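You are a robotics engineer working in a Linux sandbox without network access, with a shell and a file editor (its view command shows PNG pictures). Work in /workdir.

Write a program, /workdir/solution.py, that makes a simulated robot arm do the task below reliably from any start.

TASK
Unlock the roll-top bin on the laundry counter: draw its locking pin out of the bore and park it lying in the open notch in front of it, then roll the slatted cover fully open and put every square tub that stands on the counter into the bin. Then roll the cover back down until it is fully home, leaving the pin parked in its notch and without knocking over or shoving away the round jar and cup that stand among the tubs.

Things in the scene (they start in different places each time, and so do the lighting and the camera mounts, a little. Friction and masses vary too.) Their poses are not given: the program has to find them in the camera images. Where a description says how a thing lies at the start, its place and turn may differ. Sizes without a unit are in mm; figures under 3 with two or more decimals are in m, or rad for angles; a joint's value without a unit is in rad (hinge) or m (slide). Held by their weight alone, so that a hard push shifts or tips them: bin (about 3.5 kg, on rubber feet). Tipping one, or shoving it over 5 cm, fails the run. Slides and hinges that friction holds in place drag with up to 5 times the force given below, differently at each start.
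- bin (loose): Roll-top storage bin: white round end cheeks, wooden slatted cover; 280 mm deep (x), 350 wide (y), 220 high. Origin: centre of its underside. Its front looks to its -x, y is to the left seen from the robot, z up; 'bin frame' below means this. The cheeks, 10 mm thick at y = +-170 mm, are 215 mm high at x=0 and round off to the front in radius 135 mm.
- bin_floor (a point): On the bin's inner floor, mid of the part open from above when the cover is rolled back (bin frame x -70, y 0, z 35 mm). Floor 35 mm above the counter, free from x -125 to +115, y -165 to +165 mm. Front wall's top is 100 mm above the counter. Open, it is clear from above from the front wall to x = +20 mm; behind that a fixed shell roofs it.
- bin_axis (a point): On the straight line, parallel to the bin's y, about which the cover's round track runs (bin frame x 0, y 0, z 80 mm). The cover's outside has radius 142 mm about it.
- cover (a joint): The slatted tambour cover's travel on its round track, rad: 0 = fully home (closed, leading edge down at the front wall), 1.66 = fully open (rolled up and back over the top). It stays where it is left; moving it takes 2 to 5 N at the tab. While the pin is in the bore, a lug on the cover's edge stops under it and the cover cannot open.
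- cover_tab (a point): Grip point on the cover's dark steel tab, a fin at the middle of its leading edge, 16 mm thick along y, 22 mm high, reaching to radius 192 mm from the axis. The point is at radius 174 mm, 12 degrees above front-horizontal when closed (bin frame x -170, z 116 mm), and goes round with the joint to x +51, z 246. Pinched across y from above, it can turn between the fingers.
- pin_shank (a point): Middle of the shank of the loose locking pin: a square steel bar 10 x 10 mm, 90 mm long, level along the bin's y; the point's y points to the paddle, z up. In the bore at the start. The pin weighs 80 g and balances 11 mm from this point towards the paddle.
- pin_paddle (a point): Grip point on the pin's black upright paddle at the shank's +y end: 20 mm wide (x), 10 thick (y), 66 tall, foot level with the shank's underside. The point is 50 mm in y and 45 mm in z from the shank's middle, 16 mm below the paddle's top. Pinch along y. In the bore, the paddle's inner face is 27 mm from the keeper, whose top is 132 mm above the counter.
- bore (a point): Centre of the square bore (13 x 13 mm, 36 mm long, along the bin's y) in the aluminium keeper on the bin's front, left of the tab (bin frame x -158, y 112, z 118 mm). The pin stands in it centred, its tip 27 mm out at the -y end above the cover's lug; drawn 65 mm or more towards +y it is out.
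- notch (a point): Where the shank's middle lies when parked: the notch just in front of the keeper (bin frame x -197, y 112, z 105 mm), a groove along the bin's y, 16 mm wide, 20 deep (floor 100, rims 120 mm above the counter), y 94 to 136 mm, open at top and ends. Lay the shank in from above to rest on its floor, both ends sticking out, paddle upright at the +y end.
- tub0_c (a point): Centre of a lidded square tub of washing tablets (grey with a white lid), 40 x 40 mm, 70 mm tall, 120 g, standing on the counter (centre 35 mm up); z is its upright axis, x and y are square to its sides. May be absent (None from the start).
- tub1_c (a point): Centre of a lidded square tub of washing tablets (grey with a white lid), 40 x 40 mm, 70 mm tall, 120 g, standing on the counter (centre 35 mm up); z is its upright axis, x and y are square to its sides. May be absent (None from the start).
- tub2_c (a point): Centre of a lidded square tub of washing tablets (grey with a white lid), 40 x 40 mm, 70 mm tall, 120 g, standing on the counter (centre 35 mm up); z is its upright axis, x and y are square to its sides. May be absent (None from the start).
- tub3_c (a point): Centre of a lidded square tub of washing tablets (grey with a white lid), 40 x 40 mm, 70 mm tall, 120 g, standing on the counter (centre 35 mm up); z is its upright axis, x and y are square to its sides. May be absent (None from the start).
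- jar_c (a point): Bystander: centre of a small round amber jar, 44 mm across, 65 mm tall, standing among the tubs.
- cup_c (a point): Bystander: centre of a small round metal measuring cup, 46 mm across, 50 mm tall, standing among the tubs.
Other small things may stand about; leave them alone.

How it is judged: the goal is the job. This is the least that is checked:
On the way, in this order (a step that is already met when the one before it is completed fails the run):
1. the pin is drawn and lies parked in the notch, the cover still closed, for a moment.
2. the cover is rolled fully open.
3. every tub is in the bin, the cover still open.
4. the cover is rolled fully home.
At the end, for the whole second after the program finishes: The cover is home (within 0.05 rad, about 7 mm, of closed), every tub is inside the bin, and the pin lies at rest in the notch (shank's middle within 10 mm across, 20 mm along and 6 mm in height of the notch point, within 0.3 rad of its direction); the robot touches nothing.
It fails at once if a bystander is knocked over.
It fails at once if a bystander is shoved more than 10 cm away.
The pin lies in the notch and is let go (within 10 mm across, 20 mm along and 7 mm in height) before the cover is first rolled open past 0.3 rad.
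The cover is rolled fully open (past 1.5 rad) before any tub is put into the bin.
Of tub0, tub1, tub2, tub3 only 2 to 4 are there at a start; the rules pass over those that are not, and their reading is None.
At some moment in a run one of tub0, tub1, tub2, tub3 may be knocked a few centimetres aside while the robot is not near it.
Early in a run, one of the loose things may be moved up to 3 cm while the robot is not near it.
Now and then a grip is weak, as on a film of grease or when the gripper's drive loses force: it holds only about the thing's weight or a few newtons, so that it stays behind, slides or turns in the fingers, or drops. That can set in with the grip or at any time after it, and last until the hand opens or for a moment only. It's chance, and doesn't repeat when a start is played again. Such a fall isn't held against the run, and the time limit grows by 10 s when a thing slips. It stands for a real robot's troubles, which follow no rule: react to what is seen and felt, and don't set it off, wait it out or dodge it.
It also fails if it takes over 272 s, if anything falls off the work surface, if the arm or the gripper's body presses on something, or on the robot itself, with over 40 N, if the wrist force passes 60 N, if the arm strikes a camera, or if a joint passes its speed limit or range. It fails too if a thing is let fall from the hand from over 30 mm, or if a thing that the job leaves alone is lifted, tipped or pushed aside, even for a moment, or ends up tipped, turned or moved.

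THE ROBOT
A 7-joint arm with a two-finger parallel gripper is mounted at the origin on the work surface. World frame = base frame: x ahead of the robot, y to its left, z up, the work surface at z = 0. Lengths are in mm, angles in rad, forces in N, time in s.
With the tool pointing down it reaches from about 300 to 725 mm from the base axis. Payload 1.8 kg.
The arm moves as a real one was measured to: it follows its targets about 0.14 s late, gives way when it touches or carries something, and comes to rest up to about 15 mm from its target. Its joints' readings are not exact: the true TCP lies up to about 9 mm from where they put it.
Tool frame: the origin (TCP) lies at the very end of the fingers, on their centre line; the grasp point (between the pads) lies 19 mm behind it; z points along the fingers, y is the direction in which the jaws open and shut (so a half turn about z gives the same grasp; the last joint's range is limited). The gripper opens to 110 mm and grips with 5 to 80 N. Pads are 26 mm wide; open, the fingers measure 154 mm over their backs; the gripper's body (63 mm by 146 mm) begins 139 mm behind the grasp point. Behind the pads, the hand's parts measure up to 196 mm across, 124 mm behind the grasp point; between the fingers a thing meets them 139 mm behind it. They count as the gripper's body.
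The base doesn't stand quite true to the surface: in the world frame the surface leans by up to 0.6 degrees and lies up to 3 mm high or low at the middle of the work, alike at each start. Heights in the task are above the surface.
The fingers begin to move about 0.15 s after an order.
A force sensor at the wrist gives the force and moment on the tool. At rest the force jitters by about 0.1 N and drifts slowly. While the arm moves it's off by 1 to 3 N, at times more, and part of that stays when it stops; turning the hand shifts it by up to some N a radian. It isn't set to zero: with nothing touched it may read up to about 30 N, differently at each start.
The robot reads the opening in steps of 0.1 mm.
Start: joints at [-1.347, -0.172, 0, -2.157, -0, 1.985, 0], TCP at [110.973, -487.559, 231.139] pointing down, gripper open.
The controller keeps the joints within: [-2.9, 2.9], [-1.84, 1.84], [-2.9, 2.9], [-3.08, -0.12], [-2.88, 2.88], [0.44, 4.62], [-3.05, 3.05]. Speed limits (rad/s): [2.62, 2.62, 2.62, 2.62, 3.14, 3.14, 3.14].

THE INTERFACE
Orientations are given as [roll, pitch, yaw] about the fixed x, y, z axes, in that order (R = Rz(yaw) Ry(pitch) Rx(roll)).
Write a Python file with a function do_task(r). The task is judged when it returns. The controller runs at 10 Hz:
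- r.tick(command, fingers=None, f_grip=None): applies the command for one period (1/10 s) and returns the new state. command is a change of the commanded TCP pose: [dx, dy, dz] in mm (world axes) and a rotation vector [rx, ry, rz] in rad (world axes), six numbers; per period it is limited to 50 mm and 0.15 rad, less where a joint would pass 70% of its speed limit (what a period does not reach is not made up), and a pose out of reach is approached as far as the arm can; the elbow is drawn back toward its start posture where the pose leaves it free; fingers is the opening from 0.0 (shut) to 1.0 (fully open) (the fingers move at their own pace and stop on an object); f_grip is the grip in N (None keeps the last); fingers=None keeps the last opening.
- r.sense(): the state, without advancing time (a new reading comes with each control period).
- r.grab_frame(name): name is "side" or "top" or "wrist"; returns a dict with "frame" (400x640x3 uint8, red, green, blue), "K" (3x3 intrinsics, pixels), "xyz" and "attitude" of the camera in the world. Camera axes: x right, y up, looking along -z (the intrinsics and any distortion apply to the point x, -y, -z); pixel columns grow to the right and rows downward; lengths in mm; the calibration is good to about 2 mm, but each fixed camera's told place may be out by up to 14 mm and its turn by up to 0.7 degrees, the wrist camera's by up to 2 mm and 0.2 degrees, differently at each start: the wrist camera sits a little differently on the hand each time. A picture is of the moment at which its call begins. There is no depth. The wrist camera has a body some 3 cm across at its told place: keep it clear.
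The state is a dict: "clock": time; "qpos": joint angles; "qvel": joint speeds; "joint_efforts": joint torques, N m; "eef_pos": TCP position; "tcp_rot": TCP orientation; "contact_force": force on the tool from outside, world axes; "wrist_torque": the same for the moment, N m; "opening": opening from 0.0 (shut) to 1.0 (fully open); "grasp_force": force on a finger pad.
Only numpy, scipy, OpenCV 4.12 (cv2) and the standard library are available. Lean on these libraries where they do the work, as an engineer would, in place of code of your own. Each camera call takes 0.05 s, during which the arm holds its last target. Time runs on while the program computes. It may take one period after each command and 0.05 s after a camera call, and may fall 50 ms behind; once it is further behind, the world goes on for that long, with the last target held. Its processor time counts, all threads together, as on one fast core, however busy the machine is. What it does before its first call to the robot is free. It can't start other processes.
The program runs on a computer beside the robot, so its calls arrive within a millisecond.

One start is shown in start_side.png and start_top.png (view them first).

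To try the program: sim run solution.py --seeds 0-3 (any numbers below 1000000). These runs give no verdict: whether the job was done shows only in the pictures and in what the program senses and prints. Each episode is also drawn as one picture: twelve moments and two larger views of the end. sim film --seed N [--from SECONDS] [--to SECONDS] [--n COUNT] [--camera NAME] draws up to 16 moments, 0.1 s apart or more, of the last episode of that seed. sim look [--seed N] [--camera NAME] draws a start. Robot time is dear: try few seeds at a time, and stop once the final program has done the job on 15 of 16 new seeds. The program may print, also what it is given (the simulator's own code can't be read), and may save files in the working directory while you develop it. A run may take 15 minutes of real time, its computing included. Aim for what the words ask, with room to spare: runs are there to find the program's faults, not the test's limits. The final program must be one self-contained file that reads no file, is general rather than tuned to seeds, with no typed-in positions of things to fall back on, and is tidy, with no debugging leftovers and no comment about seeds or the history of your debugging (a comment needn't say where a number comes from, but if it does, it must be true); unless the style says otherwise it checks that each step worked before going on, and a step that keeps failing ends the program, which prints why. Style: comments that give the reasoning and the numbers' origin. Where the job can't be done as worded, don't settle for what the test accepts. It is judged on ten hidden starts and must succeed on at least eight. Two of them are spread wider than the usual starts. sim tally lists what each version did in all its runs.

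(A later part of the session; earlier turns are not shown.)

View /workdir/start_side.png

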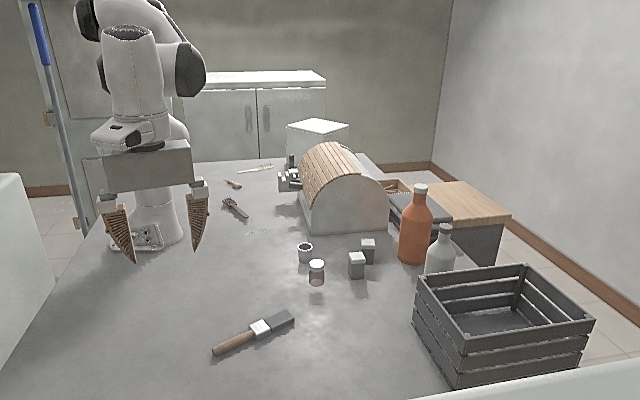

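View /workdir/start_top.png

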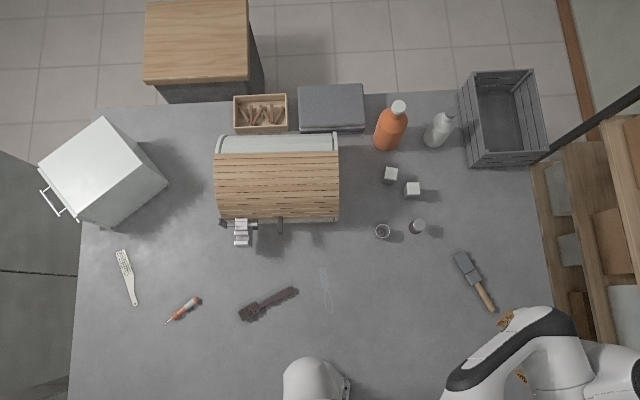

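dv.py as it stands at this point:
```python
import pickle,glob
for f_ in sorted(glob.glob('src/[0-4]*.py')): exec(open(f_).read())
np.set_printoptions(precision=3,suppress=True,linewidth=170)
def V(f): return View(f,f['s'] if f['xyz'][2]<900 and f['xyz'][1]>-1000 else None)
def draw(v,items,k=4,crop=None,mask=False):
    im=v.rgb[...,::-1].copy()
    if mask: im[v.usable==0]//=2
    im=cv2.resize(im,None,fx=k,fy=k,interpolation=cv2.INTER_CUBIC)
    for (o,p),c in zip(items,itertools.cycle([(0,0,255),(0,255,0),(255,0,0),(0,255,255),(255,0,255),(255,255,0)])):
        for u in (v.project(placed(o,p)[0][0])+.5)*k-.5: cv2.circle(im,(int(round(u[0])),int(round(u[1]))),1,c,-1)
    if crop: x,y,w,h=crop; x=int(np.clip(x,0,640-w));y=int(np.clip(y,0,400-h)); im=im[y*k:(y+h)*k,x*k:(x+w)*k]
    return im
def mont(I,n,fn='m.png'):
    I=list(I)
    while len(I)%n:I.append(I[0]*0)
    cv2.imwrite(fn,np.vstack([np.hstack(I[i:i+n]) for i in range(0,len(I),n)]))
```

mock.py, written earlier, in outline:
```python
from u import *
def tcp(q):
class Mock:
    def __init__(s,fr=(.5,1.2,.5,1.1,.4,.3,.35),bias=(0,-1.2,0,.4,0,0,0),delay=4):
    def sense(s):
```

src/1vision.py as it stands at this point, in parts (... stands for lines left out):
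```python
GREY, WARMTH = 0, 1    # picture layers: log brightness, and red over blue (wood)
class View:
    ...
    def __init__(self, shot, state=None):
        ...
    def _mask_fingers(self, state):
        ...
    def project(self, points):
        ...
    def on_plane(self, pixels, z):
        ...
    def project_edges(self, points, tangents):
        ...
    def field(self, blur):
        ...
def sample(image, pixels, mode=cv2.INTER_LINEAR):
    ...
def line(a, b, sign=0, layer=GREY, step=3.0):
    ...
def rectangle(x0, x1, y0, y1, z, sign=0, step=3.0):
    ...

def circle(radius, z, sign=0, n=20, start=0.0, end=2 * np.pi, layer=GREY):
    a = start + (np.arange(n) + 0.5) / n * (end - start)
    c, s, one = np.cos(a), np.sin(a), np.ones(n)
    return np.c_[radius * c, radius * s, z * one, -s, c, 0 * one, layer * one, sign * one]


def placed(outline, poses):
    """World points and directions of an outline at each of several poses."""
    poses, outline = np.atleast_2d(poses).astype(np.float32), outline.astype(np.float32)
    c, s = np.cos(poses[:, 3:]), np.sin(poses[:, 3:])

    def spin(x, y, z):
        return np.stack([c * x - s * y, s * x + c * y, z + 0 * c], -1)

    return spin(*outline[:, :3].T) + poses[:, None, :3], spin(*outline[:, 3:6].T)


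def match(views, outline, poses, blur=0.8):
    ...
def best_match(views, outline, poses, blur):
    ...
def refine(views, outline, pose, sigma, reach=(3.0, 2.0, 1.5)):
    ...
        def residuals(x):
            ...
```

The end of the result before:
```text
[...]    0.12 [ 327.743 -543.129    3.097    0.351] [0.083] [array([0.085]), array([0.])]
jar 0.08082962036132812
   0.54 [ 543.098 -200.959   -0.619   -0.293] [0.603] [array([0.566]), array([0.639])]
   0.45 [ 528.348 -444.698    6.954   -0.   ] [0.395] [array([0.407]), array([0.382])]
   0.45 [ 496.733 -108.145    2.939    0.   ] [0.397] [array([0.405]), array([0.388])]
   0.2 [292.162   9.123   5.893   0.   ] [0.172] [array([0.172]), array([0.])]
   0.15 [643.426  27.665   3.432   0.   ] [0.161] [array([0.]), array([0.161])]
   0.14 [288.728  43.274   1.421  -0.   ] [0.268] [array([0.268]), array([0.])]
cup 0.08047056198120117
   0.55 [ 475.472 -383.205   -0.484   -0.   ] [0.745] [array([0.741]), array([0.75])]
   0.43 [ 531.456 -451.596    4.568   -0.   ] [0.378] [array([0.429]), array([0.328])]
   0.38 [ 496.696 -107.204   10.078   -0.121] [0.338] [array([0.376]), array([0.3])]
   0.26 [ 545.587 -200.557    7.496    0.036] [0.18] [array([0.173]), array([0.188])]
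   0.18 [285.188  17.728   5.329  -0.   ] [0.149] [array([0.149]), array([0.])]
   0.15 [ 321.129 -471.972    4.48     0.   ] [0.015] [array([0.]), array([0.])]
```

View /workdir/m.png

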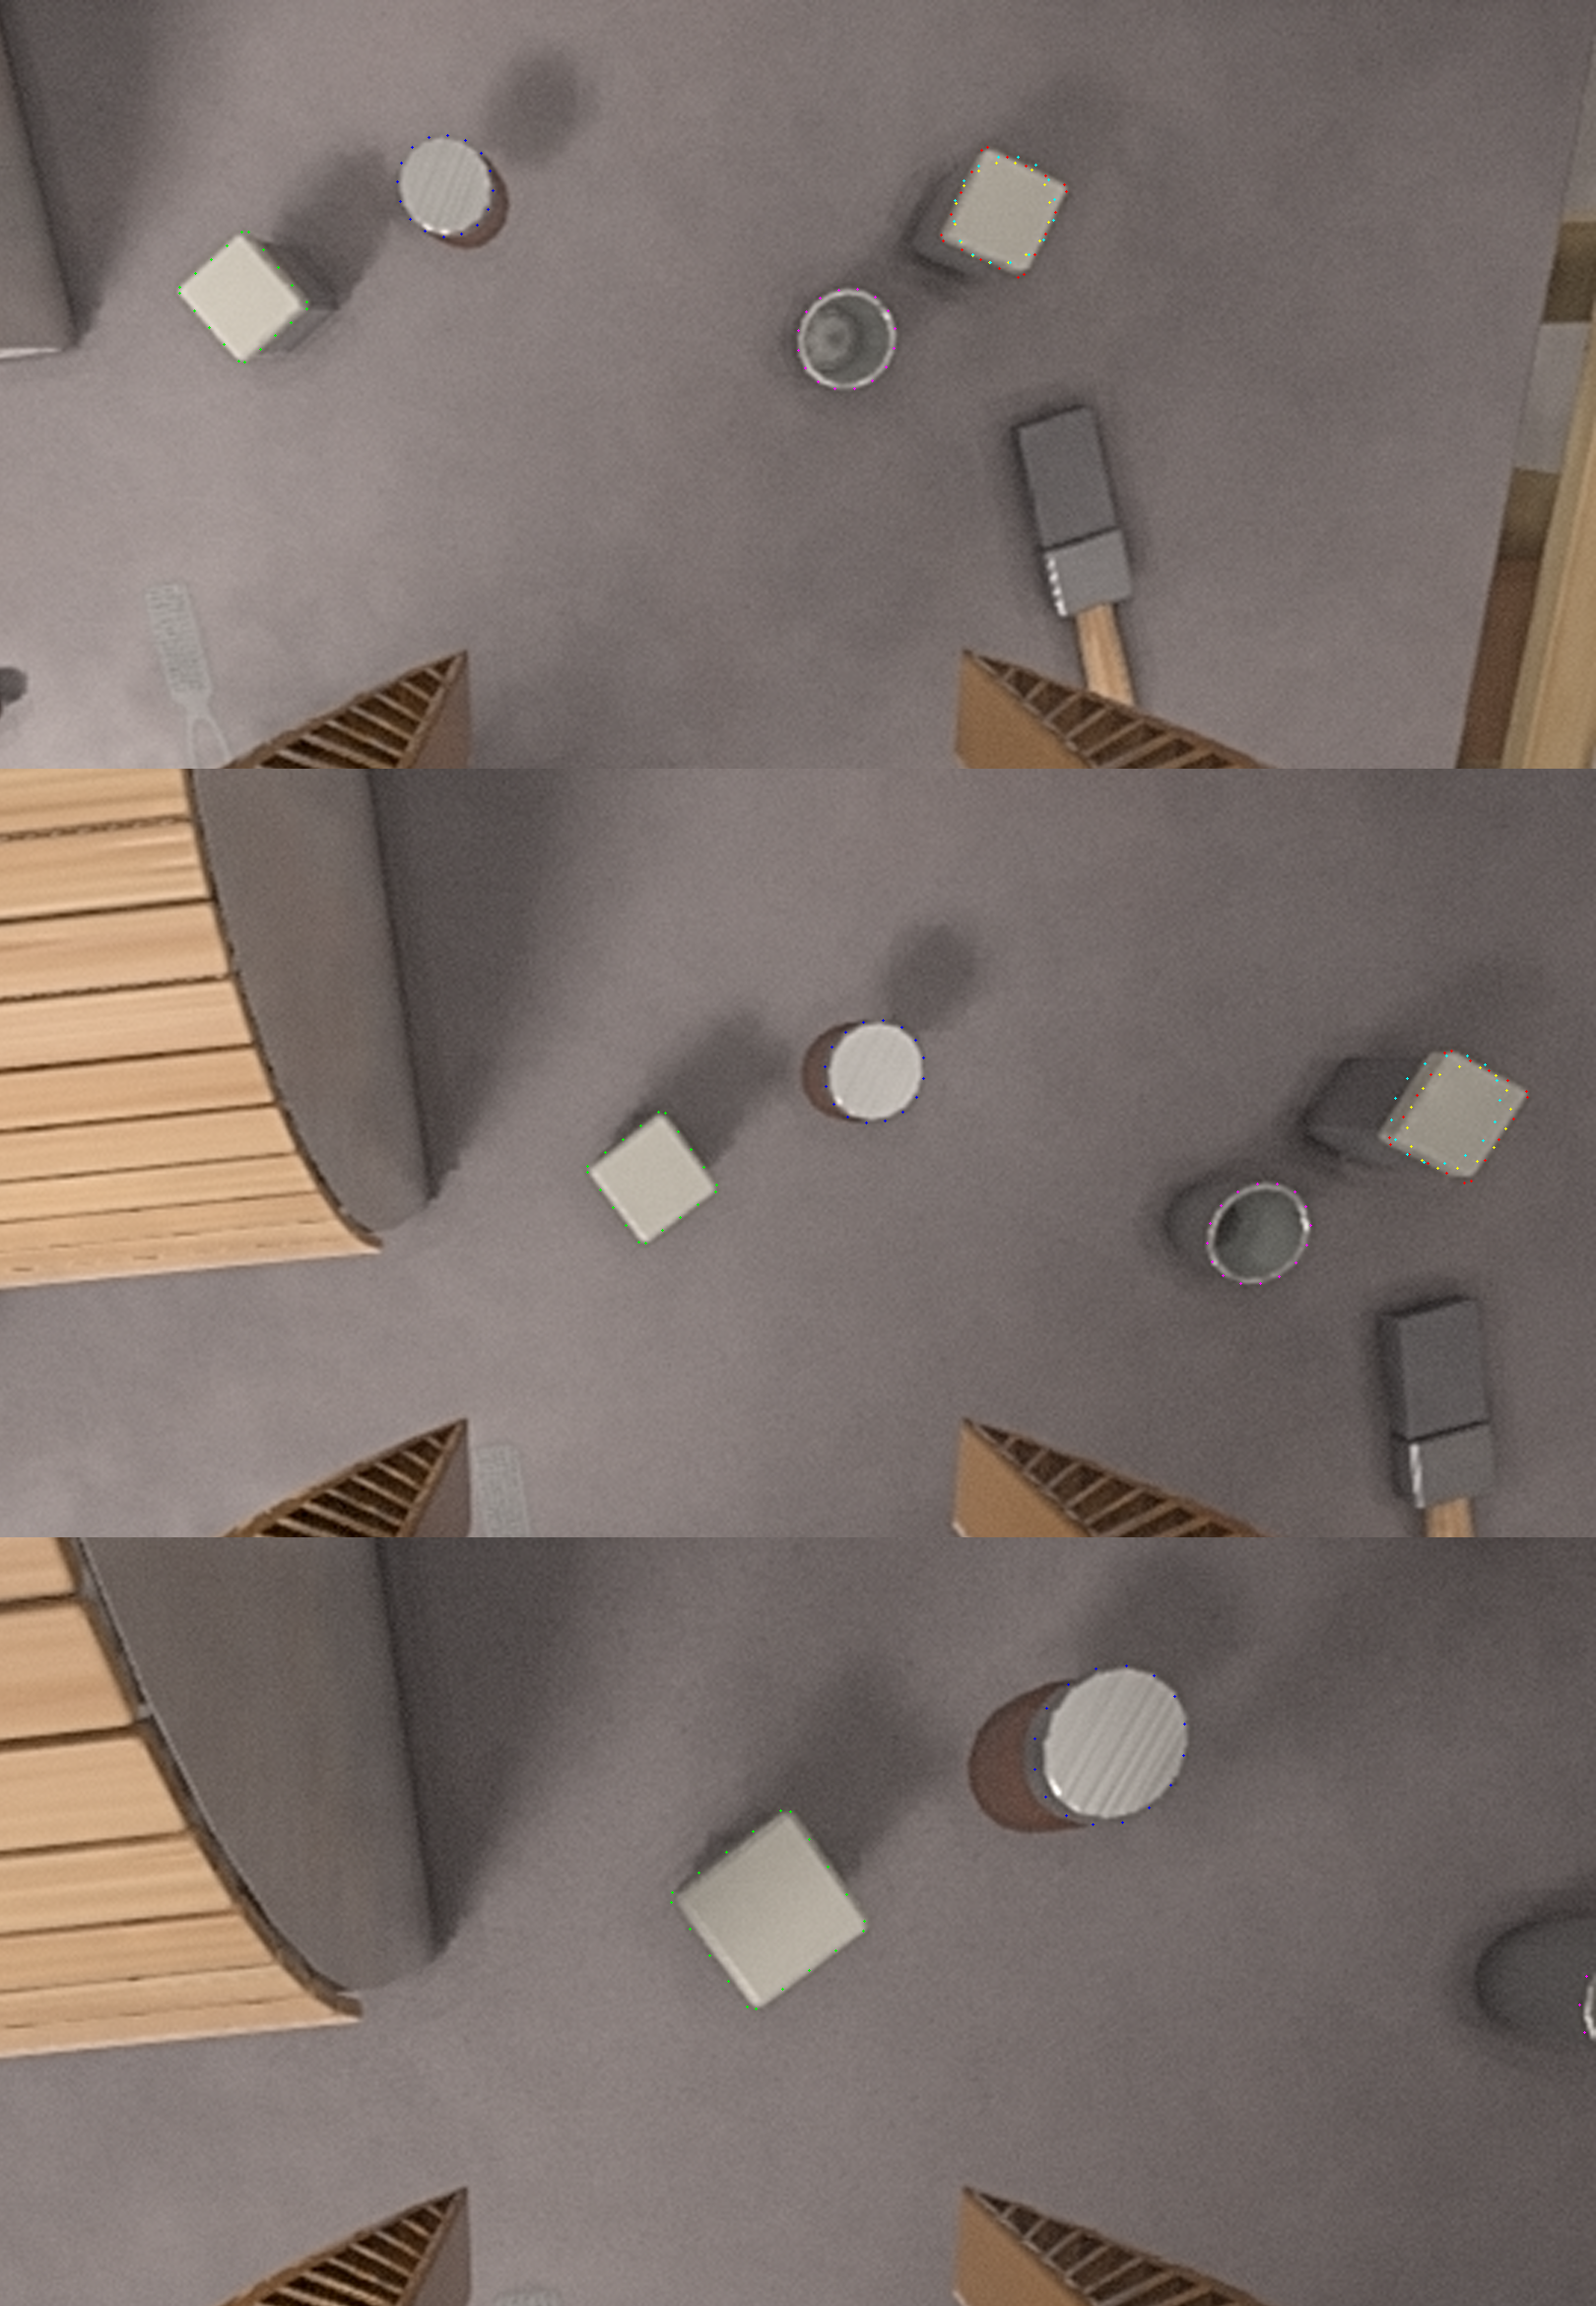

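```bash
cd /workdir; python3 - <<'E'
s=open('src/1vision.py').read()
s=s.replace('''def placed(outline''','''def box(centre, half, eye, sign=0, axes=np.eye(3), creases=False, step=3.0):
    """Silhouette of a box seen from `eye`; sign 1 means brighter inside."""
    towards = axes @ (np.asarray(eye) - centre)
    arms = axes * np.asarray(half, float)[:, None]
    edges = []
    for i, j in itertools.permutations(range(3), 2):
        for si, sj in itertools.product((-1, 1), repeat=2):
            if si * towards[i] <= half[i]:
                continue    # this face looks away
            crease = sj * towards[j] > half[j]    # its neighbour is in sight too
            if crease and not (creases and i < j):
                continue
            middle = centre + si * arms[i] + sj * arms[j]
            along = np.cross(si * axes[i], sj * axes[j]) * half[3 - i - j]
            edges.append(line(middle - along, middle + along, 0 if crease else sign, step=step))
    return np.vstack(edges)


def placed(outline''')
s+='''
def peaks(scores, poses, floor, count, apart=30):
    """The best poses that score over `floor`, no two at the same place."""
    scores, found = scores.copy(), []
    while len(found) < count and scores.max() > floor:
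        found.append(poses[np.argmax(scores)])
        scores[np.linalg.norm(poses[:, :2] - found[-1][:2], axis=1) < apart] = 0
    return found

'''
open('src/1vision.py','w').write(s)
E
cat > src/2scene.py <<'E'

# ------------------------------------------------------------------- the bin

AXIS_Z, COVER_R, BIN_HALF_Y, FLOOR_Z = 80.0, 142.0, 175.0, 35.0
COVER_OPEN = 1.66
TAB_HOME = np.radians(12)
COVER_SPAN = np.array([0.07, 1.79])    # measured: the closed cover's two edges
BORE = np.array([-158.0, 112.0, 118.0])
NOTCH = np.array([-197.0, 112.0, 105.0])

# The bright tops of the keeper and of the notch's rims; their x sizes are measured.
LOCK = np.vstack([rectangle(-175.5, -140.5, 94, 130, 132, 1),
                  rectangle(-217, -205, 94, 136, 120, 1),
                  line((-189, 136, 120), (-189, 94, 120), 1)])


def track_axes(angle):
    """Rows: outward, the bin's y, and the way of opening, at an angle on the track."""
    c, s = np.cos(angle), np.sin(angle)
    return np.array([[-c, 0, s], [0, 1, 0], [s, 0, c]])


def on_track(angle, radius, y=0.0):
    return radius * track_axes(angle)[0] + [0, y, AXIS_Z]


def cover_outline(travel, eye, step=6.0):
    """Border of the wood that is in sight from `eye` (bin frame), and the tab."""
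    facing = np.arctan2(eye[2] - AXIS_Z, -eye[0])
    horizon = np.arccos(COVER_R / np.hypot(eye[0], eye[2] - AXIS_Z))
    lo, hi = np.clip(COVER_SPAN + travel, facing - horizon, facing + horizon)
    arc = np.linspace(lo, hi, 8)
    border = ([on_track(a, COVER_R, -BIN_HALF_Y) for a in arc]
              + [on_track(a, COVER_R, BIN_HALF_Y) for a in arc[::-1]])
    wood = [line(border[i - 1], border[i], 1, WARMTH, step) for i in range(len(border))]
    angle = TAB_HOME + travel
    tab = box(on_track(angle, 167), (25, 8, 11), eye, -1, track_axes(angle), step=step / 2)
    return np.vstack(wood + [tab])


def find_bin_roughly(top):
    """The closed cover in the top picture, anywhere in the arm's reach ahead."""
    outline = cover_outline(0, top.eye - [550, 0, 0], step=30)
    poses = grid(np.arange(420, 760, 10), spread(450, 10), [0], spread(0.6, 0.06))
    pose = best_match([top], outline, poses, 2.5)
    outline = cover_outline(0, to_local(pose, top.eye))
    pose = refine([top], outline, pose, [10, 10, 0.1, 0.05])
    if match([top], outline, pose)[0] < 0.25:
        raise StepFailed("the bin is not in the top camera's picture")
    return pose


def fit_bin(view, pose, travel, search):
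    """Bin pose and cover travel from a wrist picture, or None if it does not match.

    The bin is sought up to `search` from `pose`. The keeper and notch fix its
    place; the cover's long edges add its turn and, by their size, its height.
    """
    def outline(step=6.0):
        return np.vstack([LOCK[::int(step / 6)], cover_outline(travel, to_local(pose, view.eye), step)])

    if search > 15:
        shifts = grid(spread(search, 5), spread(search, 5), [0], spread(0.2, 0.025))
        pose = best_match([view], outline(18), pose + shifts, 2.5)
    pose = best_match([view], LOCK, pose + grid(spread(10, 2), spread(10, 2), spread(6, 6), [0]), 1.3)
    eye = to_local(pose, view.eye)
    for trials, blur, step in ((np.arange(0, 1.7, 0.04), 2.5, 18), (spread(0.05, 0.006), 0.8, 6)):
        trials = trials + (travel if blur < 1 else 0)
        travel = trials[np.argmax([match([view], cover_outline(t, eye, step), pose, blur)[0]
                                   for t in trials])]
        pose = refine([view], outline(), pose, [5, 5, 5, 0.03])
    return (pose, travel) if match([view], LOCK, pose)[0] > 0.3 else None


# ------------------------------------------------------------------- the pin
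# Its pose is that of the shank's middle.

PADDLE = np.array([0.0, 50.0, 28.0])    # centre of the paddle


def pin_outline(eye):
    """The dark paddle, and both ends of the shank (its middle may be hidden)."""
    ends = [line((x, a, 5), (x, b, 5)) for x in (-5, 5) for a, b in ((-45, -20), (26, 44))]
    return np.vstack([box(PADDLE, (10, 5, 33), eye, -1, creases=True),
                      line((-5, -45, 5), (5, -45, 5)), *ends])


def fit_pin(view, pose, shifts):
    """The upright pin, sought at `pose` plus each of `shifts` (in its frame); and its match."""
    poses = pose + np.c_[turned(shifts[:, :3], pose[3]), shifts[:, 3]]
    pose = best_match([view], pin_outline(to_local(pose, view.eye)), poses, 1.3)
    outline = pin_outline(to_local(pose, view.eye))
    pose = refine([view], outline, pose, [3, 3, 1, 0.05])
    return pose, match([view], outline, pose)[0]


# --------------------------------------------------- tubs and what is near them
# Their poses are those of the middle of their underside.

TUB_WIDTH, TUB_HEIGHT = 40.0, 70.0
LID = rectangle(-20, 20, -20, 20, TUB_HEIGHT, 1, step=6)
LID_TURNS = np.arange(6) * np.pi / 12
JAR_LID = circle(20, 65, 1, 24)    # measured: a little narrower than the jar
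CUP_RIM = circle(23, 50, 1, 24)
# Measured: the two bottles at the back, as (height, radius) of shoulder and cap.
BOTTLES = (((165, 45), (240, 21)), ((130, 37), (200, 16)))


def find_small_things(views, places):
    """Upright tubs and round things at any of `places` (x, y, z).

    A lid's square also fits a circle of its size fairly well, and the other way
    round, so each find takes the name of the outline that fits it best.
    """
    finds = []
    for name, outline, turns in (("tub", LID, LID_TURNS), ("round", JAR_LID, [0]),
                                 ("round", CUP_RIM, [0])):
        poses = np.vstack([np.c_[places, np.full(len(places), turn)] for turn in turns])
        for pose in peaks(match(views, outline[::2], poses, 1.5), poses, 0.18, 8):
            pose = refine(views, outline, pose, [3, 3, 2, 0.2])
            finds.append((match(views, outline, pose)[0], name, pose))
    kept = []
    for score, name, pose in sorted(finds, key=lambda find: -find[0]):
        if score > 0.3 and all(np.linalg.norm(pose[:2] - other[:2]) > 33 for _, other in kept):
            kept.append((name, pose))
    return ([pose for name, pose in kept if name == "tub"],
            [pose for name, pose in kept if name == "round"])


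def find_bottles(top, places):
    """The bottles in the top picture, as upright cylinders (x, y, radius, height)."""
    away = places - top.eye
    poses = np.c_[places, np.arctan2(away[:, 1], away[:, 0])]
    cylinders = []
    for (shoulder, radius), (height, cap) in BOTTLES:
        outline = np.vstack([circle(cap, height, 0, 12),
                             circle(radius, 2, 0, 10, np.pi / 2, 3 * np.pi / 2),
                             *(line((0, y, 0), (0, y, shoulder), step=25) for y in (-radius, radius))])
        for x, y, _, _ in peaks(match([top], outline, poses), poses, 0.25, 1):
            # The top camera can be some 20 mm out, hence the wider cylinders.
            cylinders += [(x, y, radius + 15, shoulder + 25), (x, y, cap + 15, height)]
    return cylinders

E
cat > t4.py <<'E'
from dv import *
import time
F,L=pickle.load(open('d/e1.pk','rb'))
top=V(F[0]);t=time.time();B=find_bin_roughly(top);print(B,time.time()-t)
for i in (5,6,8,9):
    t=time.time();v=V(F[i]);r=fit_bin(v,B,0,60);print(r,time.time()-t)
    p,s=fit_pin(v,np.r_[to_world(r[0],BORE),r[0][3]],grid([0],spread(35,1.5),[-1.5],[0]));print('  pin',to_local(r[0],p[:3]),p[3],s)
t=time.time();print(find_small_things([V(F[2]),V(F[3])],grid(np.arange(280,720,4),np.arange(-560,50,4),[4])),time.time()-t)
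I=[]
for i in range(8,32):
    f=dict(F[0]);f['frame']=cv2.imread(f'pics/look_{i}.png')[...,::-1].copy();v=View(f)
    B=find_bin_roughly(v);c=find_bottles(v,grid(np.arange(400,850,3),np.arange(-600,0,3),[0]))
    O=cover_outline(0,to_local(B,v.eye));print(i,B,match([v],O,B),np.array(c)[::2,:2].ravel())
    I.append(draw(v,[(O,B)]+[(circle(r-15,h),[x,y,0,0]) for x,y,r,h in c],1,(120,50,470,280)))
mont(I,4)
E
python3 t4.py
```

View /workdir/m.png

```text
[579.671 207.676  -0.005   0.11 ] 0.6594798564910889
(array([587.656, 190.87 ,   4.14 ,   0.102]), np.float64(0.034)) 0.6132855415344238
  pin [-157.704  113.815  116.278] 0.11116142687453086 0.5310979658557523
(array([589.658, 194.399,   7.323,   0.123]), np.float64(-0.008)) 0.3667299747467041
  pin [-158.116  112.213  115.608] 0.11692984480902066 0.5384076026178175
(array([590.162, 194.283,   8.903,   0.122]), np.float64(-0.048)) 0.35784292221069336
  pin [-158.38   112.474  113.778] 0.11618406434672222 0.5543353173040575
(array([589.61 , 195.066,   6.876,   0.122]), np.float64(0.108)) 0.37782812118530273
  pin [-159.195  118.65   107.196] 0.11798514850718929 0.6359722998834425
([array([ 496.79 , -108.24 ,   -1.398,    0.673]), array([ 528.775, -444.515,    2.68 ,    1.174])], [array([ 543.048, -201.032,   -0.297,   -0.104]), array([ 475.434, -383.29 ,   -1.116,    0.   ])]) 0.946415901184082
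8 [611.069  77.168   0.011  -0.217] [0.367] [ 715. -315.  736. -459.]
9 [638.127 227.417   0.016  -0.015] [0.553] [ 760. -279.  730. -408.]
10 [609.779  37.439  -0.001   0.062] [0.579] [ 703. -294.  715. -441.]
11 [617.184 137.959  -0.006  -0.157] [0.584] [ 763. -321.  709. -444.]
12 [550.996 246.549   0.003  -0.214] [0.603] [ 688. -336.  712. -444.]
13 [647.745 210.614   0.004  -0.138] [0.545] [ 736. -348.  688. -456.]
14 [643.883 132.525  -0.01   -0.095] [0.521] [ 778. -282.  733. -438.]
15 [635.639 159.683  -0.003   0.017] [0.444] [ 775. -288.  793. -303.]
16 [619.801  99.423  -0.008  -0.161] [0.437] [ 757. -324.  715. -423.]
17 [608.783 145.367  -0.004  -0.182] [0.63] [ 727. -351.  661. -480.]
18 [603.564 141.778   0.     -0.094] [0.565] [ 763. -318.  733. -423.]
19 [665.803 161.041  -0.009  -0.162] [0.574] [ 733. -324.  733. -465.]
20 [626.452  91.917  -0.001  -0.149] [0.574] [ 763. -273.  709. -420.]
21 [615.491 131.59    0.003  -0.039] [0.587] [ 727. -252.  718. -399.]
22 [573.195 267.964   0.011  -0.113] [0.258] [ 730. -258.  676. -411.]
23 [602.132 100.306   0.008  -0.012] [0.345] [ 730. -330.  697. -462.]
24 [658.47  152.148  -0.004  -0.159] [0.495] [ 724. -273.  547. -354.]
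25 [632.057  78.19   -0.009  -0.072] [0.533] [ 736. -306.  697. -462.]
26 [630.641  45.691  -0.016  -0.043] [0.432] [ 781. -300.  745. -432.]
27 [608.302 206.165   0.     -0.013] [0.573] [ 775. -336.  724. -462.]
28 [617.798 159.682  -0.005  -0.106] [0.522] [ 763. -345.  700. -477.]
29 [606.105 217.256  -0.01   -0.089] [0.487] [ 775. -303.  673. -447.]
30 [622.877 239.949   0.001  -0.08 ] [0.394] [ 775. -357.  733. -471.]
31 [597.086 106.575   0.008  -0.022] [0.575] [ 721. -267.  739. -438.]
```

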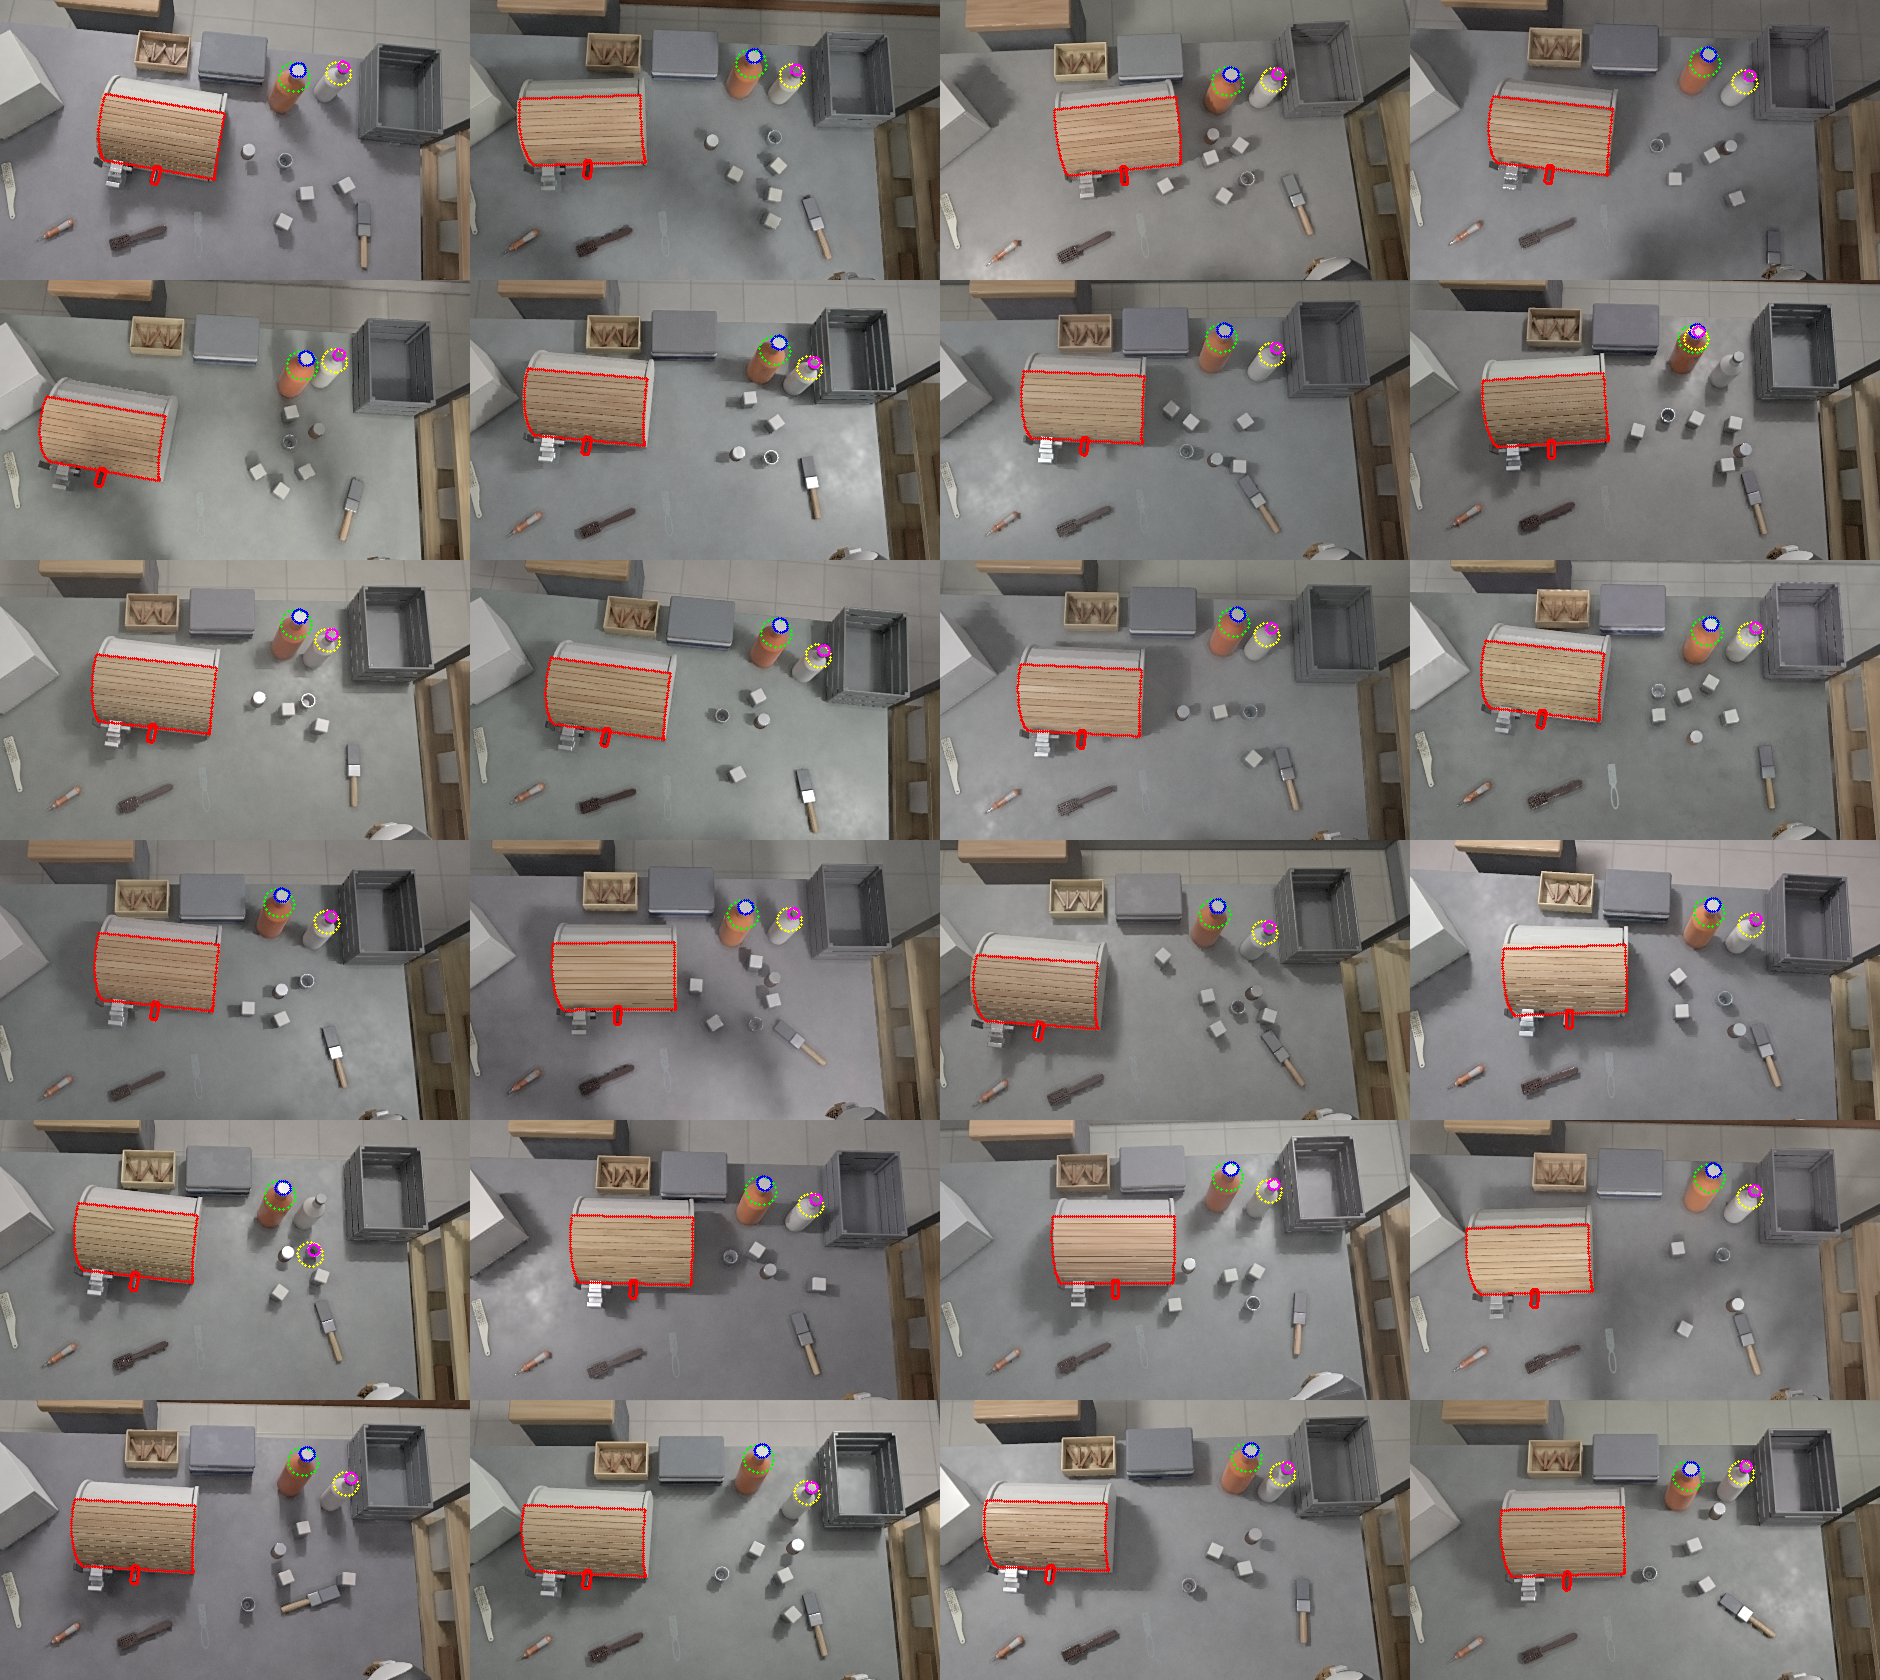

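```bash
cd /workdir; python3 - <<'E'
s=open('src/2scene.py').read()
a=s.index('def fit_bin(');b=s.index('# ------------------------------------------------------------------- the pin')
s=s[:a]+'''def bin_outline(view, pose, travel):
    return np.vstack([LOCK, cover_outline(travel, to_local(pose, view.eye))])


def fit_bin(view, pose, travel, search):
    """The bin's pose in a wrist picture, within `search` of `pose`; None if not there.

    The keeper and notch fix its place; the cover's long edges add its turn and,
    by how far apart they look, its height.
    """
    if search > 12:
        shifts = grid(spread(search, 5), spread(search, 5), [0], spread(0.2, 0.025))
        pose = best_match([view], bin_outline(view, pose, travel)[::3], pose + shifts, 2.5)
    shifts = grid(spread(12, 1.5), spread(12, 1.5), spread(8, 8), [0])
    pose = best_match([view], LOCK, pose + shifts, 1.3)
    bore = to_world(pose, BORE)
    about_bore = np.array([[*(bore - turned(BORE, yaw)), yaw]
                           for yaw in pose[3] + spread(0.06, 0.005)])
    outline = bin_outline(view, pose, travel)
    pose = best_match([view], outline, about_bore, 1.3)
    pose = refine([view], outline, pose, [8, 8, 8, 0.05], reach=(4, 3, 2, 1.5))
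    return pose if match([view], LOCK, pose)[0] > 0.3 else None


def fit_travel(view, pose):
    """How far the cover is rolled open, from a picture that shows its edges and tab."""
    eye = to_local(pose, view.eye)

    def best(trials, blur):
        return max(trials, key=lambda t: match([view], cover_outline(t, eye), pose, blur)[0])

    return best(best(np.arange(0, 1.7, 0.035), 2.5) + spread(0.04, 0.005), 0.8)


'''+s[b:]
s=s.replace("[3, 3, 1, 0.05])","[3, 3, 0.1, 0.05])")
s=s.replace('''def find_bottles(top, places):
    """The bottles in the top picture, as upright cylinders (x, y, radius, height)."""
''','''def find_bottles(top, places, small_things):
    """The bottles in the top picture, as upright cylinders (x, y, radius, height)."""
''').replace('''    cylinders = []
    for (shoulder''','''    taken, cylinders = [pose[:2] for pose in small_things], []
    for (shoulder''').replace('''        outline = np.vstack([circle(cap''','''        for spot in taken:    # lids and rims look like caps
            poses = poses[np.linalg.norm(poses[:, :2] - spot, axis=1) > 70]
        outline = np.vstack([circle(cap''').replace('''height)]
    return cyl''','''height)]
            taken.append((x, y))
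    return cyl''')
open('src/2scene.py','w').write(s)
E
cat > src/3arm.py <<'E'

# ------------------------------------------------------------------- the arm

PAD_BACK = 19.0    # from the fingertips back to the grasp point
FULL_OPENING = 110.0

# Link table (a, d, twist) of a Franka arm; it reproduces this arm's TCP readings.
LINKS = [(0, 333, 0), (0, 0, -1), (0, 316, 1), (82.5, 0, 1), (-82.5, 384, -1), (0, 0, 1), (88, 0, 1)]
FLANGE = 107.0
# Measured from joint torques against tracking error: springs on the joints
# (N m/rad) and on the flange (N/m, N m/rad), and joint friction (N m).
JOINT_SPRINGS = np.diag([40.0, 30, 50, 25, 35, 25, 10])
FLANGE_SPRINGS = np.diag([400e-6] * 3 + [15.0] * 3)    # N/m scaled for lengths in mm
FRICTION = np.array([0.3, 1.1, 0.4, 1.0, 0.35, 0.25, 0.3])


def jacobians(q, tcp):
    """Jacobians of the TCP and of the flange."""
    frame, origins, axes = np.eye(4), [], []
    for (a, d, twist), angle in zip(LINKS, q):
        ca, sa, c, s = 1 - abs(twist), twist, np.cos(angle), np.sin(angle)
        frame = frame @ [[c, -s, 0, a], [s * ca, c * ca, -sa, -d * sa],
                         [s * sa, c * sa, ca, d * ca], [0, 0, 0, 1]]
        origins.append(frame[:3, 3])
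        axes.append(frame[:3, 2])
    return [np.c_[np.cross(axes, point - origins), axes].T
            for point in (tcp, origins[-1] + FLANGE * axes[-1])]


def hand(yaw, lean=0.0):
    """Fingers down, jaws across `yaw`; `lean` tips the hand away from its camera."""
    return Rot.from_euler("xyz", [np.pi, -lean, yaw])


def fingertips(grasp_point, rot):
    return grasp_point + rot.apply([0, 0, PAD_BACK])


def twist(pos, rot, from_pos, from_rot):
    return np.r_[pos - from_pos, (rot * from_rot.inv()).as_rotvec()]


class Arm:
    """Makes the soft, sticky arm follow a path to about a millimetre.

    Left alone, its joints stick anywhere in a band some 10 mm wide at the TCP.
    So the command is the goal plus a push against each joint's friction plus a
    PI correction of the measured pose.
    """

    def __init__(self, robot):
        self.robot = robot
        self.state = robot.sense()
        self.goal, self.goal_rot = self.pos, self.rot
        self._sent = (self.pos, self.rot)
        self._recent = [self._sent] * 3
        self._integral = np.zeros(6)
        self._heading = np.zeros(7)    # -1 to 1: which way each joint is being pushed
        self.tare()

    @property
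    def pos(self):
        return np.array(self.state["eef_pos"])

    @property
    def rot(self):
        return Rot.from_euler("xyz", self.state["tcp_rot"])

    @property
    def force(self):
        return self.state["contact_force"] - self._zero

    @property
    def gap(self):
        return self.state["opening"] * FULL_OPENING

    def tare(self):
        self._zero = np.array(self.state["contact_force"])

    def step(self, goal=None, goal_rot=None, yield_along=(), gap=None, grip=None):
        """One control period. Along `yield_along` it nulls force, not position error."""
        goal = self.goal if goal is None else np.asarray(goal, float)
        goal_rot = self.goal_rot if goal_rot is None else goal_rot
        pos, rot = self.pos, self.rot
        # The arm runs 1.4 periods late, so it is compared with the goal of then.
        error = 0.4 * twist(*self._recent[0], pos, rot) + 0.6 * twist(*self._recent[1], pos, rot)
        for axis in yield_along:
            error[:3] += axis * (np.clip(axis @ self.force, -6, 6) - axis @ error[:3])

        at_tcp, at_flange = jacobians(self.state["qpos"], pos)
        to_joints = np.linalg.pinv(at_tcp)
        stuck = np.abs(self.state["qvel"]) < 0.006
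        wanted = to_joints @ twist(goal, goal_rot, self.goal, self.goal_rot) / 0.001
        nudge = 0.3 * stuck * np.clip(to_joints @ error / 0.002, -1, 1)
        self._heading = np.clip(self._heading + wanted + nudge, -1, 1)
        springs = JOINT_SPRINGS + at_flange.T @ FLANGE_SPRINGS @ at_flange
        push = at_tcp @ np.linalg.solve(springs, 0.8 * FRICTION * self._heading)

        # Gains are half of those at which a model of the arm begins to swing.
        self._integral += 0.2 * error
        offset = push + 0.5 * error + self._integral
        target = (goal + offset[:3], Rot.from_rotvec(offset[3:]) * goal_rot)
        self.state = self.robot.tick(twist(*target, *self._sent),
                                     None if gap is None else gap / FULL_OPENING, grip)
        self._sent, self.goal, self.goal_rot = target, goal, goal_rot
        self._recent = self._recent[1:] + [(goal, goal_rot)]
        if np.linalg.norm(goal - self.pos) > 90:
            raise StepFailed("the arm is blocked or cannot reach")

    def move(self, points, rot=None, speed=250.0, until=None, gap=None, limit=20.0):
        """Goes through the points, rounding the corners. False if it stopped early.

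        It stops when `until()` is true or the force passes `limit`.
        """
        path = np.vstack([self.goal, points])
        start_rot = self.goal_rot
        # Yaw and tilt are swept apart, so that the wrist never turns through its stop.
        start, end = (r.as_euler("xyz") for r in (start_rot, start_rot if rot is None else rot))
        sweep = np.r_[wrap(end[0] - start[0]), end[1:] - start[1:]]
        distance = np.r_[0, np.cumsum(np.linalg.norm(np.diff(path, axis=0), axis=1) + 1e-6)]
        ticks = int(10 * max(distance[-1] / speed, np.linalg.norm(sweep) / 1.0)) + 1
        # A running mean over 0.5 s eases the start, the corners and the stop.
        shares = np.r_[np.zeros(4), np.arange(1, ticks + 1) / ticks, np.ones(4)]
        for window in np.lib.stride_tricks.sliding_window_view(shares, 5):
            goal = [np.interp(window * distance[-1], distance, axis).mean() for axis in path.T]
            self.step(goal, Rot.from_euler("xyz", start + window.mean() * sweep), gap=gap)
            if np.linalg.norm(self.force) > limit or (until and until()):
                self.halt()
                return False
        return True

    def travel(self, points, rot=None, speed=250.0, gap=None):
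        """A move through free space."""
        if not self.move(points, rot, speed, gap=gap):
            self.relax()
            raise StepFailed("the hand ran into something")

    def halt(self):
        """Takes where the arm is for its goal."""
        self.goal = self.pos
        self._recent = [(self.goal, self.goal_rot)] * 3

    def relax(self, ticks=12):
        """Gives way until it hardly pushes on what it touches, so nothing springs free."""
        for _ in range(ticks):
            if np.linalg.norm(self.force) < 2.5:
                break
            self.step(yield_along=np.eye(3))
        self.halt()

    def settle(self, within=1.0, ticks=20):
        calm = 0
        for _ in range(ticks):
            self.step()
            off = twist(self.goal, self.goal_rot, self.pos, self.rot)
            # 200 mm is about the lever from the fingertips to the camera.
            near = max(np.linalg.norm(off[:3]), 200 * np.linalg.norm(off[3:]) / 2) < within
            calm = calm + 1 if near else 0
            if calm == 2:
                break

    def jaws(self, gap, grip=None):
        """Moves the fingers and returns their gap once they have stopped."""
        for tick in range(15):
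            before = self.gap
            self.step(gap=gap, grip=grip, yield_along=np.eye(3) * 0.5)
            if tick >= 3 and abs(self.gap - before) < 0.3:
                break
        self.halt()
        return self.gap

    def look(self):
        """A wrist picture, taken once the hand is nearly still."""
        self.settle(3.0, 6)
        return View(self.robot.grab_frame("wrist"), self.state)

E
cat > src/5task.py <<'E'

# ------------------------------------------------------------------- the job

TRIES = 4
CLEAR_Z = 310.0    # fingertips pass over the open cover's tab (270) and the bottles (240)


class Job:
    def __init__(self, robot):
        self.arm = Arm(robot)
        self.top = View(robot.grab_frame("top"))
        self.bin = find_bin_roughly(self.top)
        self.travel = 0.0    # of the cover

    def say(self, text):
        print(f"{self.arm.state['clock']:6.1f} s  {text}")

    def at(self, *point):
        """A point of the bin's frame, in the world."""
        return to_world(self.bin, np.ravel(point))

    def fly(self, point, rot, gap=None):
        """Up, across above everything, and down to the point."""
        here = self.arm.goal
        if here[2] < CLEAR_Z - 40:
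            self.arm.travel([[*here[:2], CLEAR_Z - 20]])
        self.arm.travel([[*point[:2], max(point[2], CLEAR_Z)]], rot, 300, gap)
        if point[2] < CLEAR_Z:
            self.arm.travel([point], speed=200)

    def locate_bin(self, search):
        for extra in (0, 40, 40):
            view = self.arm.look()
            pose = fit_bin(view, self.bin, self.travel, search + extra)
            if pose is not None:
                self.bin = pose
                return view
        raise StepFailed("the bin's keeper is not in the wrist camera's picture")

    def overview(self, search=12):
        """Measures the bin's pose and the cover's travel from above."""
        self.fly(self.at(-125, 90, 330), hand(self.bin[3], 0.15), FULL_OPENING)
        view = self.locate_bin(search)
        self.travel = fit_travel(view, self.bin)
        self.say(f"bin at {self.bin.round(3)}, cover at {self.travel:.3f} rad")
        return view

    # -- the pin

    def find_pin(self):
        """The pin's pose from a close look at the lock, or None if it is not there."""
        self.arm.travel([self.at(-215, 135, 225)], hand(self.bin[3]), 200, FULL_OPENING)
        view = self.locate_bin(12)
        finds = []
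        # In the bore it rests 1.5 mm below the middle, the play being 3 mm.
        for seat, play in ((BORE - 1.5 * UP, 1.5), (NOTCH, 3)):
            shifts = grid(spread(play, 1.5), np.arange(-28, 40, 1.5), [0], spread(0.05, 0.05))
            finds.append(fit_pin(view, np.r_[self.at(seat), self.bin[3]], shifts))
        pin, score = max(finds, key=lambda find: find[1])
        self.say(f"pin at {to_local(self.bin, pin[:3]).round(1)} {pin[3] - self.bin[3]:.3f}, match {finds[0][1]:.2f} {finds[1][1]:.2f}")
        return pin if score > 0.25 else None

    def park_pin(self):
        for _ in range(TRIES):
            pin = self.find_pin()
            if pin is None:
                raise StepFailed("the pin is neither in the bore nor in the notch")
            off = np.abs(to_local(self.bin, pin[:3]) - NOTCH)
            if off[0] < 6 and off[1] < 10:
                self.say("pin parked")
                return
            self.move_pin(pin)
        raise StepFailed("the pin will not go into the notch")

    def move_pin(self, pin):
        arm = self.arm
        # The pads cover 36 mm of the paddle; the tips stay 6 mm over the notch's rims.
        grasp = to_world(pin, [0, 50, 25])
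        arm.travel([grasp + 60 * UP], hand(self.bin[3]), 150, gap=30)
        arm.settle(1.5, 8)
        arm.tare()
        if arm.move([grasp], speed=70, limit=8):
            arm.settle()
            if abs(arm.jaws(0, grip=50) - 10) < 3:
                self.carry_pin(to_local(self.bin, pin[:3]))
        arm.relax()
        arm.jaws(30)
        arm.travel([[*arm.goal[:2], self.at(0, 0, 215)[2]]], speed=120)

    def carry_pin(self, shank):
        arm = self.arm
        held = to_local(self.bin, arm.pos) - shank
        held[1] = 50    # the jaws have centred the paddle

        def lost():
            return arm.gap < 6

        def go(points, speed, limit, until=lost):
            ok = arm.move([self.at(point + held) for point in points], None, speed, until, limit=limit)
            self.say(f"  {ok} {to_local(self.bin, arm.pos) - held} {arm.force} {arm.gap}")
            return ok

        # 76 mm clears the bore (65) and the notch's end (69). Aiming 3 mm towards -y
        # leaves the pin's balance point 16 mm inside the notch's end.
        out = BORE + [0, 76, -0.5]
        seat = NOTCH - [0, 3, 0]
        over = seat + 30 * UP    # the shank's underside passes 10 mm above the rims
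        if abs(shank[0] - BORE[0]) < 6:
            if not go([out], 45, 15):
                return
            route = [[out[0] - 10, out[1], over[2]], [over[0], out[1] - 8, over[2]], over]
        else:
            route = [over]
        if not go(route, 80, 10):
            return
        arm.settle()
        arm.tare()
        go([seat - 5 * UP], 25, 8, lambda: lost() or arm.force[2] > 3.5)

    # -- the cover

    def roll_cover(self, opening):
        for _ in range(TRIES):
            self.drag_tab(opening)
            self.overview()
            if self.travel > COVER_OPEN - 0.06 if opening else self.travel < 0.025:
                return
        raise StepFailed(f"the cover stays at {self.travel:.2f} rad")

    def drag_tab(self, opening):
        """Pinches the tab and leads it round the track to the end stop."""
        arm = self.arm
        rot = hand(self.bin[3], 0.2)
        way, end = (1, COVER_OPEN) if opening else (-1, 0.0)
        radius = 176.0    # the fingertips' corners then stay 11 mm off the slats

        def tips(travel):
            return fingertips(self.at(on_track(TAB_HOME + travel, radius)), rot)

        arm.travel([[*tips(self.travel)[:2], CLEAR_Z]], rot, gap=40)
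        arm.travel([tips(self.travel) + 45 * UP])
        arm.settle(2.0, 6)
        arm.tare()
        if arm.move([tips(self.travel)], speed=80, limit=10):
            arm.settle(1.5, 10)
            arm.jaws(0, grip=60)
            lead, drags = self.travel, []
            for tick in range(150):
                x, y, z = to_local(self.bin, arm.pos - arm.rot.apply([0, 0, PAD_BACK]))
                travel = np.arctan2(z - AXIS_Z, -x) - TAB_HOME
                astray = np.hypot(np.hypot(x, z - AXIS_Z) - radius, y)
                outward, across, along = turned(track_axes(TAB_HOME + travel), self.bin[3])
                drag, left = -way * along @ arm.force, way * (end - travel)
                print(f"{tick} {travel:.3f} {lead:.3f} r {np.hypot(x, z - AXIS_Z):.1f} y {y:.1f} drag {drag:.1f} {outward @ arm.force:.1f} {across @ arm.force:.1f} gap {arm.gap:.1f} {arm.state['grasp_force']:.0f}")
                if left > 0.15:
                    drags.append(drag)
                usual = np.median(drags[-10:]) if drags else 10.0
                at_stop = left < 0.06 and drag > usual + 5
                if at_stop or left < -0.1 or drag > 35 or astray > 12 or abs(arm.gap - 16) > 4:
                    break
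                # 60 mm/s, slower near the stop, and never far ahead of the tab.
                lead += way * min(0.035, 0.008 * (tick + 1), max(0.012, 0.15 * left))
                lead = travel + np.clip(lead - travel, -0.1, 0.1)
                arm.step(tips(lead), yield_along=(outward, across))
            self.travel = np.clip(travel, 0, COVER_OPEN)
        arm.halt()
        arm.relax(20)
        arm.jaws(40)
        arm.travel([arm.goal + 50 * UP], speed=120)

    def run(self):
        self.overview(search=60)
        self.park_pin()
        self.overview()
        self.roll_cover(opening=True)
        self.roll_cover(opening=False)


def do_task(r):
    try:
        Job(r).run()
    except StepFailed as why:
        print(f"Stopped: {why}.")
E
cat > rec.py <<'E'


import pickle, os, time as _t
np.set_printoptions(precision=3,suppress=True,linewidth=170)
_do=do_task
class _Rec:
    def __init__(s,r): s.r=r;s.F=[];s.L=[]
    def sense(s): return s.r.sense()
    def tick(s,*a):
        x=s.r.tick(*a);s.L.append((s.arm.goal.copy(),s.arm.goal_rot.as_rotvec(),x));return x
    def grab_frame(s,n):
        f=s.r.grab_frame(n);f['s']=s.arm.state;f['bin']=getattr(s.job,'bin',None);f['travel']=getattr(s.job,'travel',0);s.F.append(f);return f
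def do_task(r):
    R=_Rec(r);ai=Arm.__init__;ji=Job.__init__
    def a2(s,x): R.arm=s;ai(s,x)
    def j2(s,x): R.job=s;ji(s,x)
    Arm.__init__=a2;Job.__init__=j2
    try:_do(R)
    finally:
        Arm.__init__=ai;Job.__init__=ji
        n='d/r_%d.pk'%abs(R.F[0]['xyz'][0]*1000);pickle.dump((R.F,R.L),open(n,'wb'));print(n)
E
cat > b.sh <<'E'
cat src/[0-9]*.py > solution.py; cat solution.py rec.py > dev.py
E
sh b.sh; cat > t4.py <<'E'
from dv import *
F,L=pickle.load(open('d/e1.pk','rb'))
top=V(F[0]);B=find_bin_roughly(top)
for i in (5,6,8,9):
    v=V(F[i]);r=fit_bin(v,B,0,60);print(r,to_world(r,BORE),fit_travel(v,r))
from mock import Mock
a=Arm(Mock(delay=6));a.travel([[400,200,330]],hand(.1,.15),300);print(a.pos);a.settle();print(a.pos,a.state['clock'],a.rot.apply([0,0,1]));a.travel([[400,200,200],[450,200,200]],hand(1.1));print(a.pos);a.jaws(0);print(a.pos,a.state['clock'])
E
python3 t4.py
```

```text
[589.438 194.192   5.482   0.121] [419.062 286.279 123.482] -0.005
[589.509 194.419   6.652   0.123] [418.978 286.219 124.652] -0.035
[588.942 192.934   6.735   0.113] [419.329 286.419 124.735] -0.04
[590.562 193.799  10.672   0.121] [420.204 285.919 128.672] -0.02
[395.786 193.672 329.106]
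[399.22  200.111 330.54 ] 4.4 [ 0.151  0.014 -0.988]
[445.385 200.674 198.26 ]
[453.452 206.718 197.854] 6.299999999999994
```

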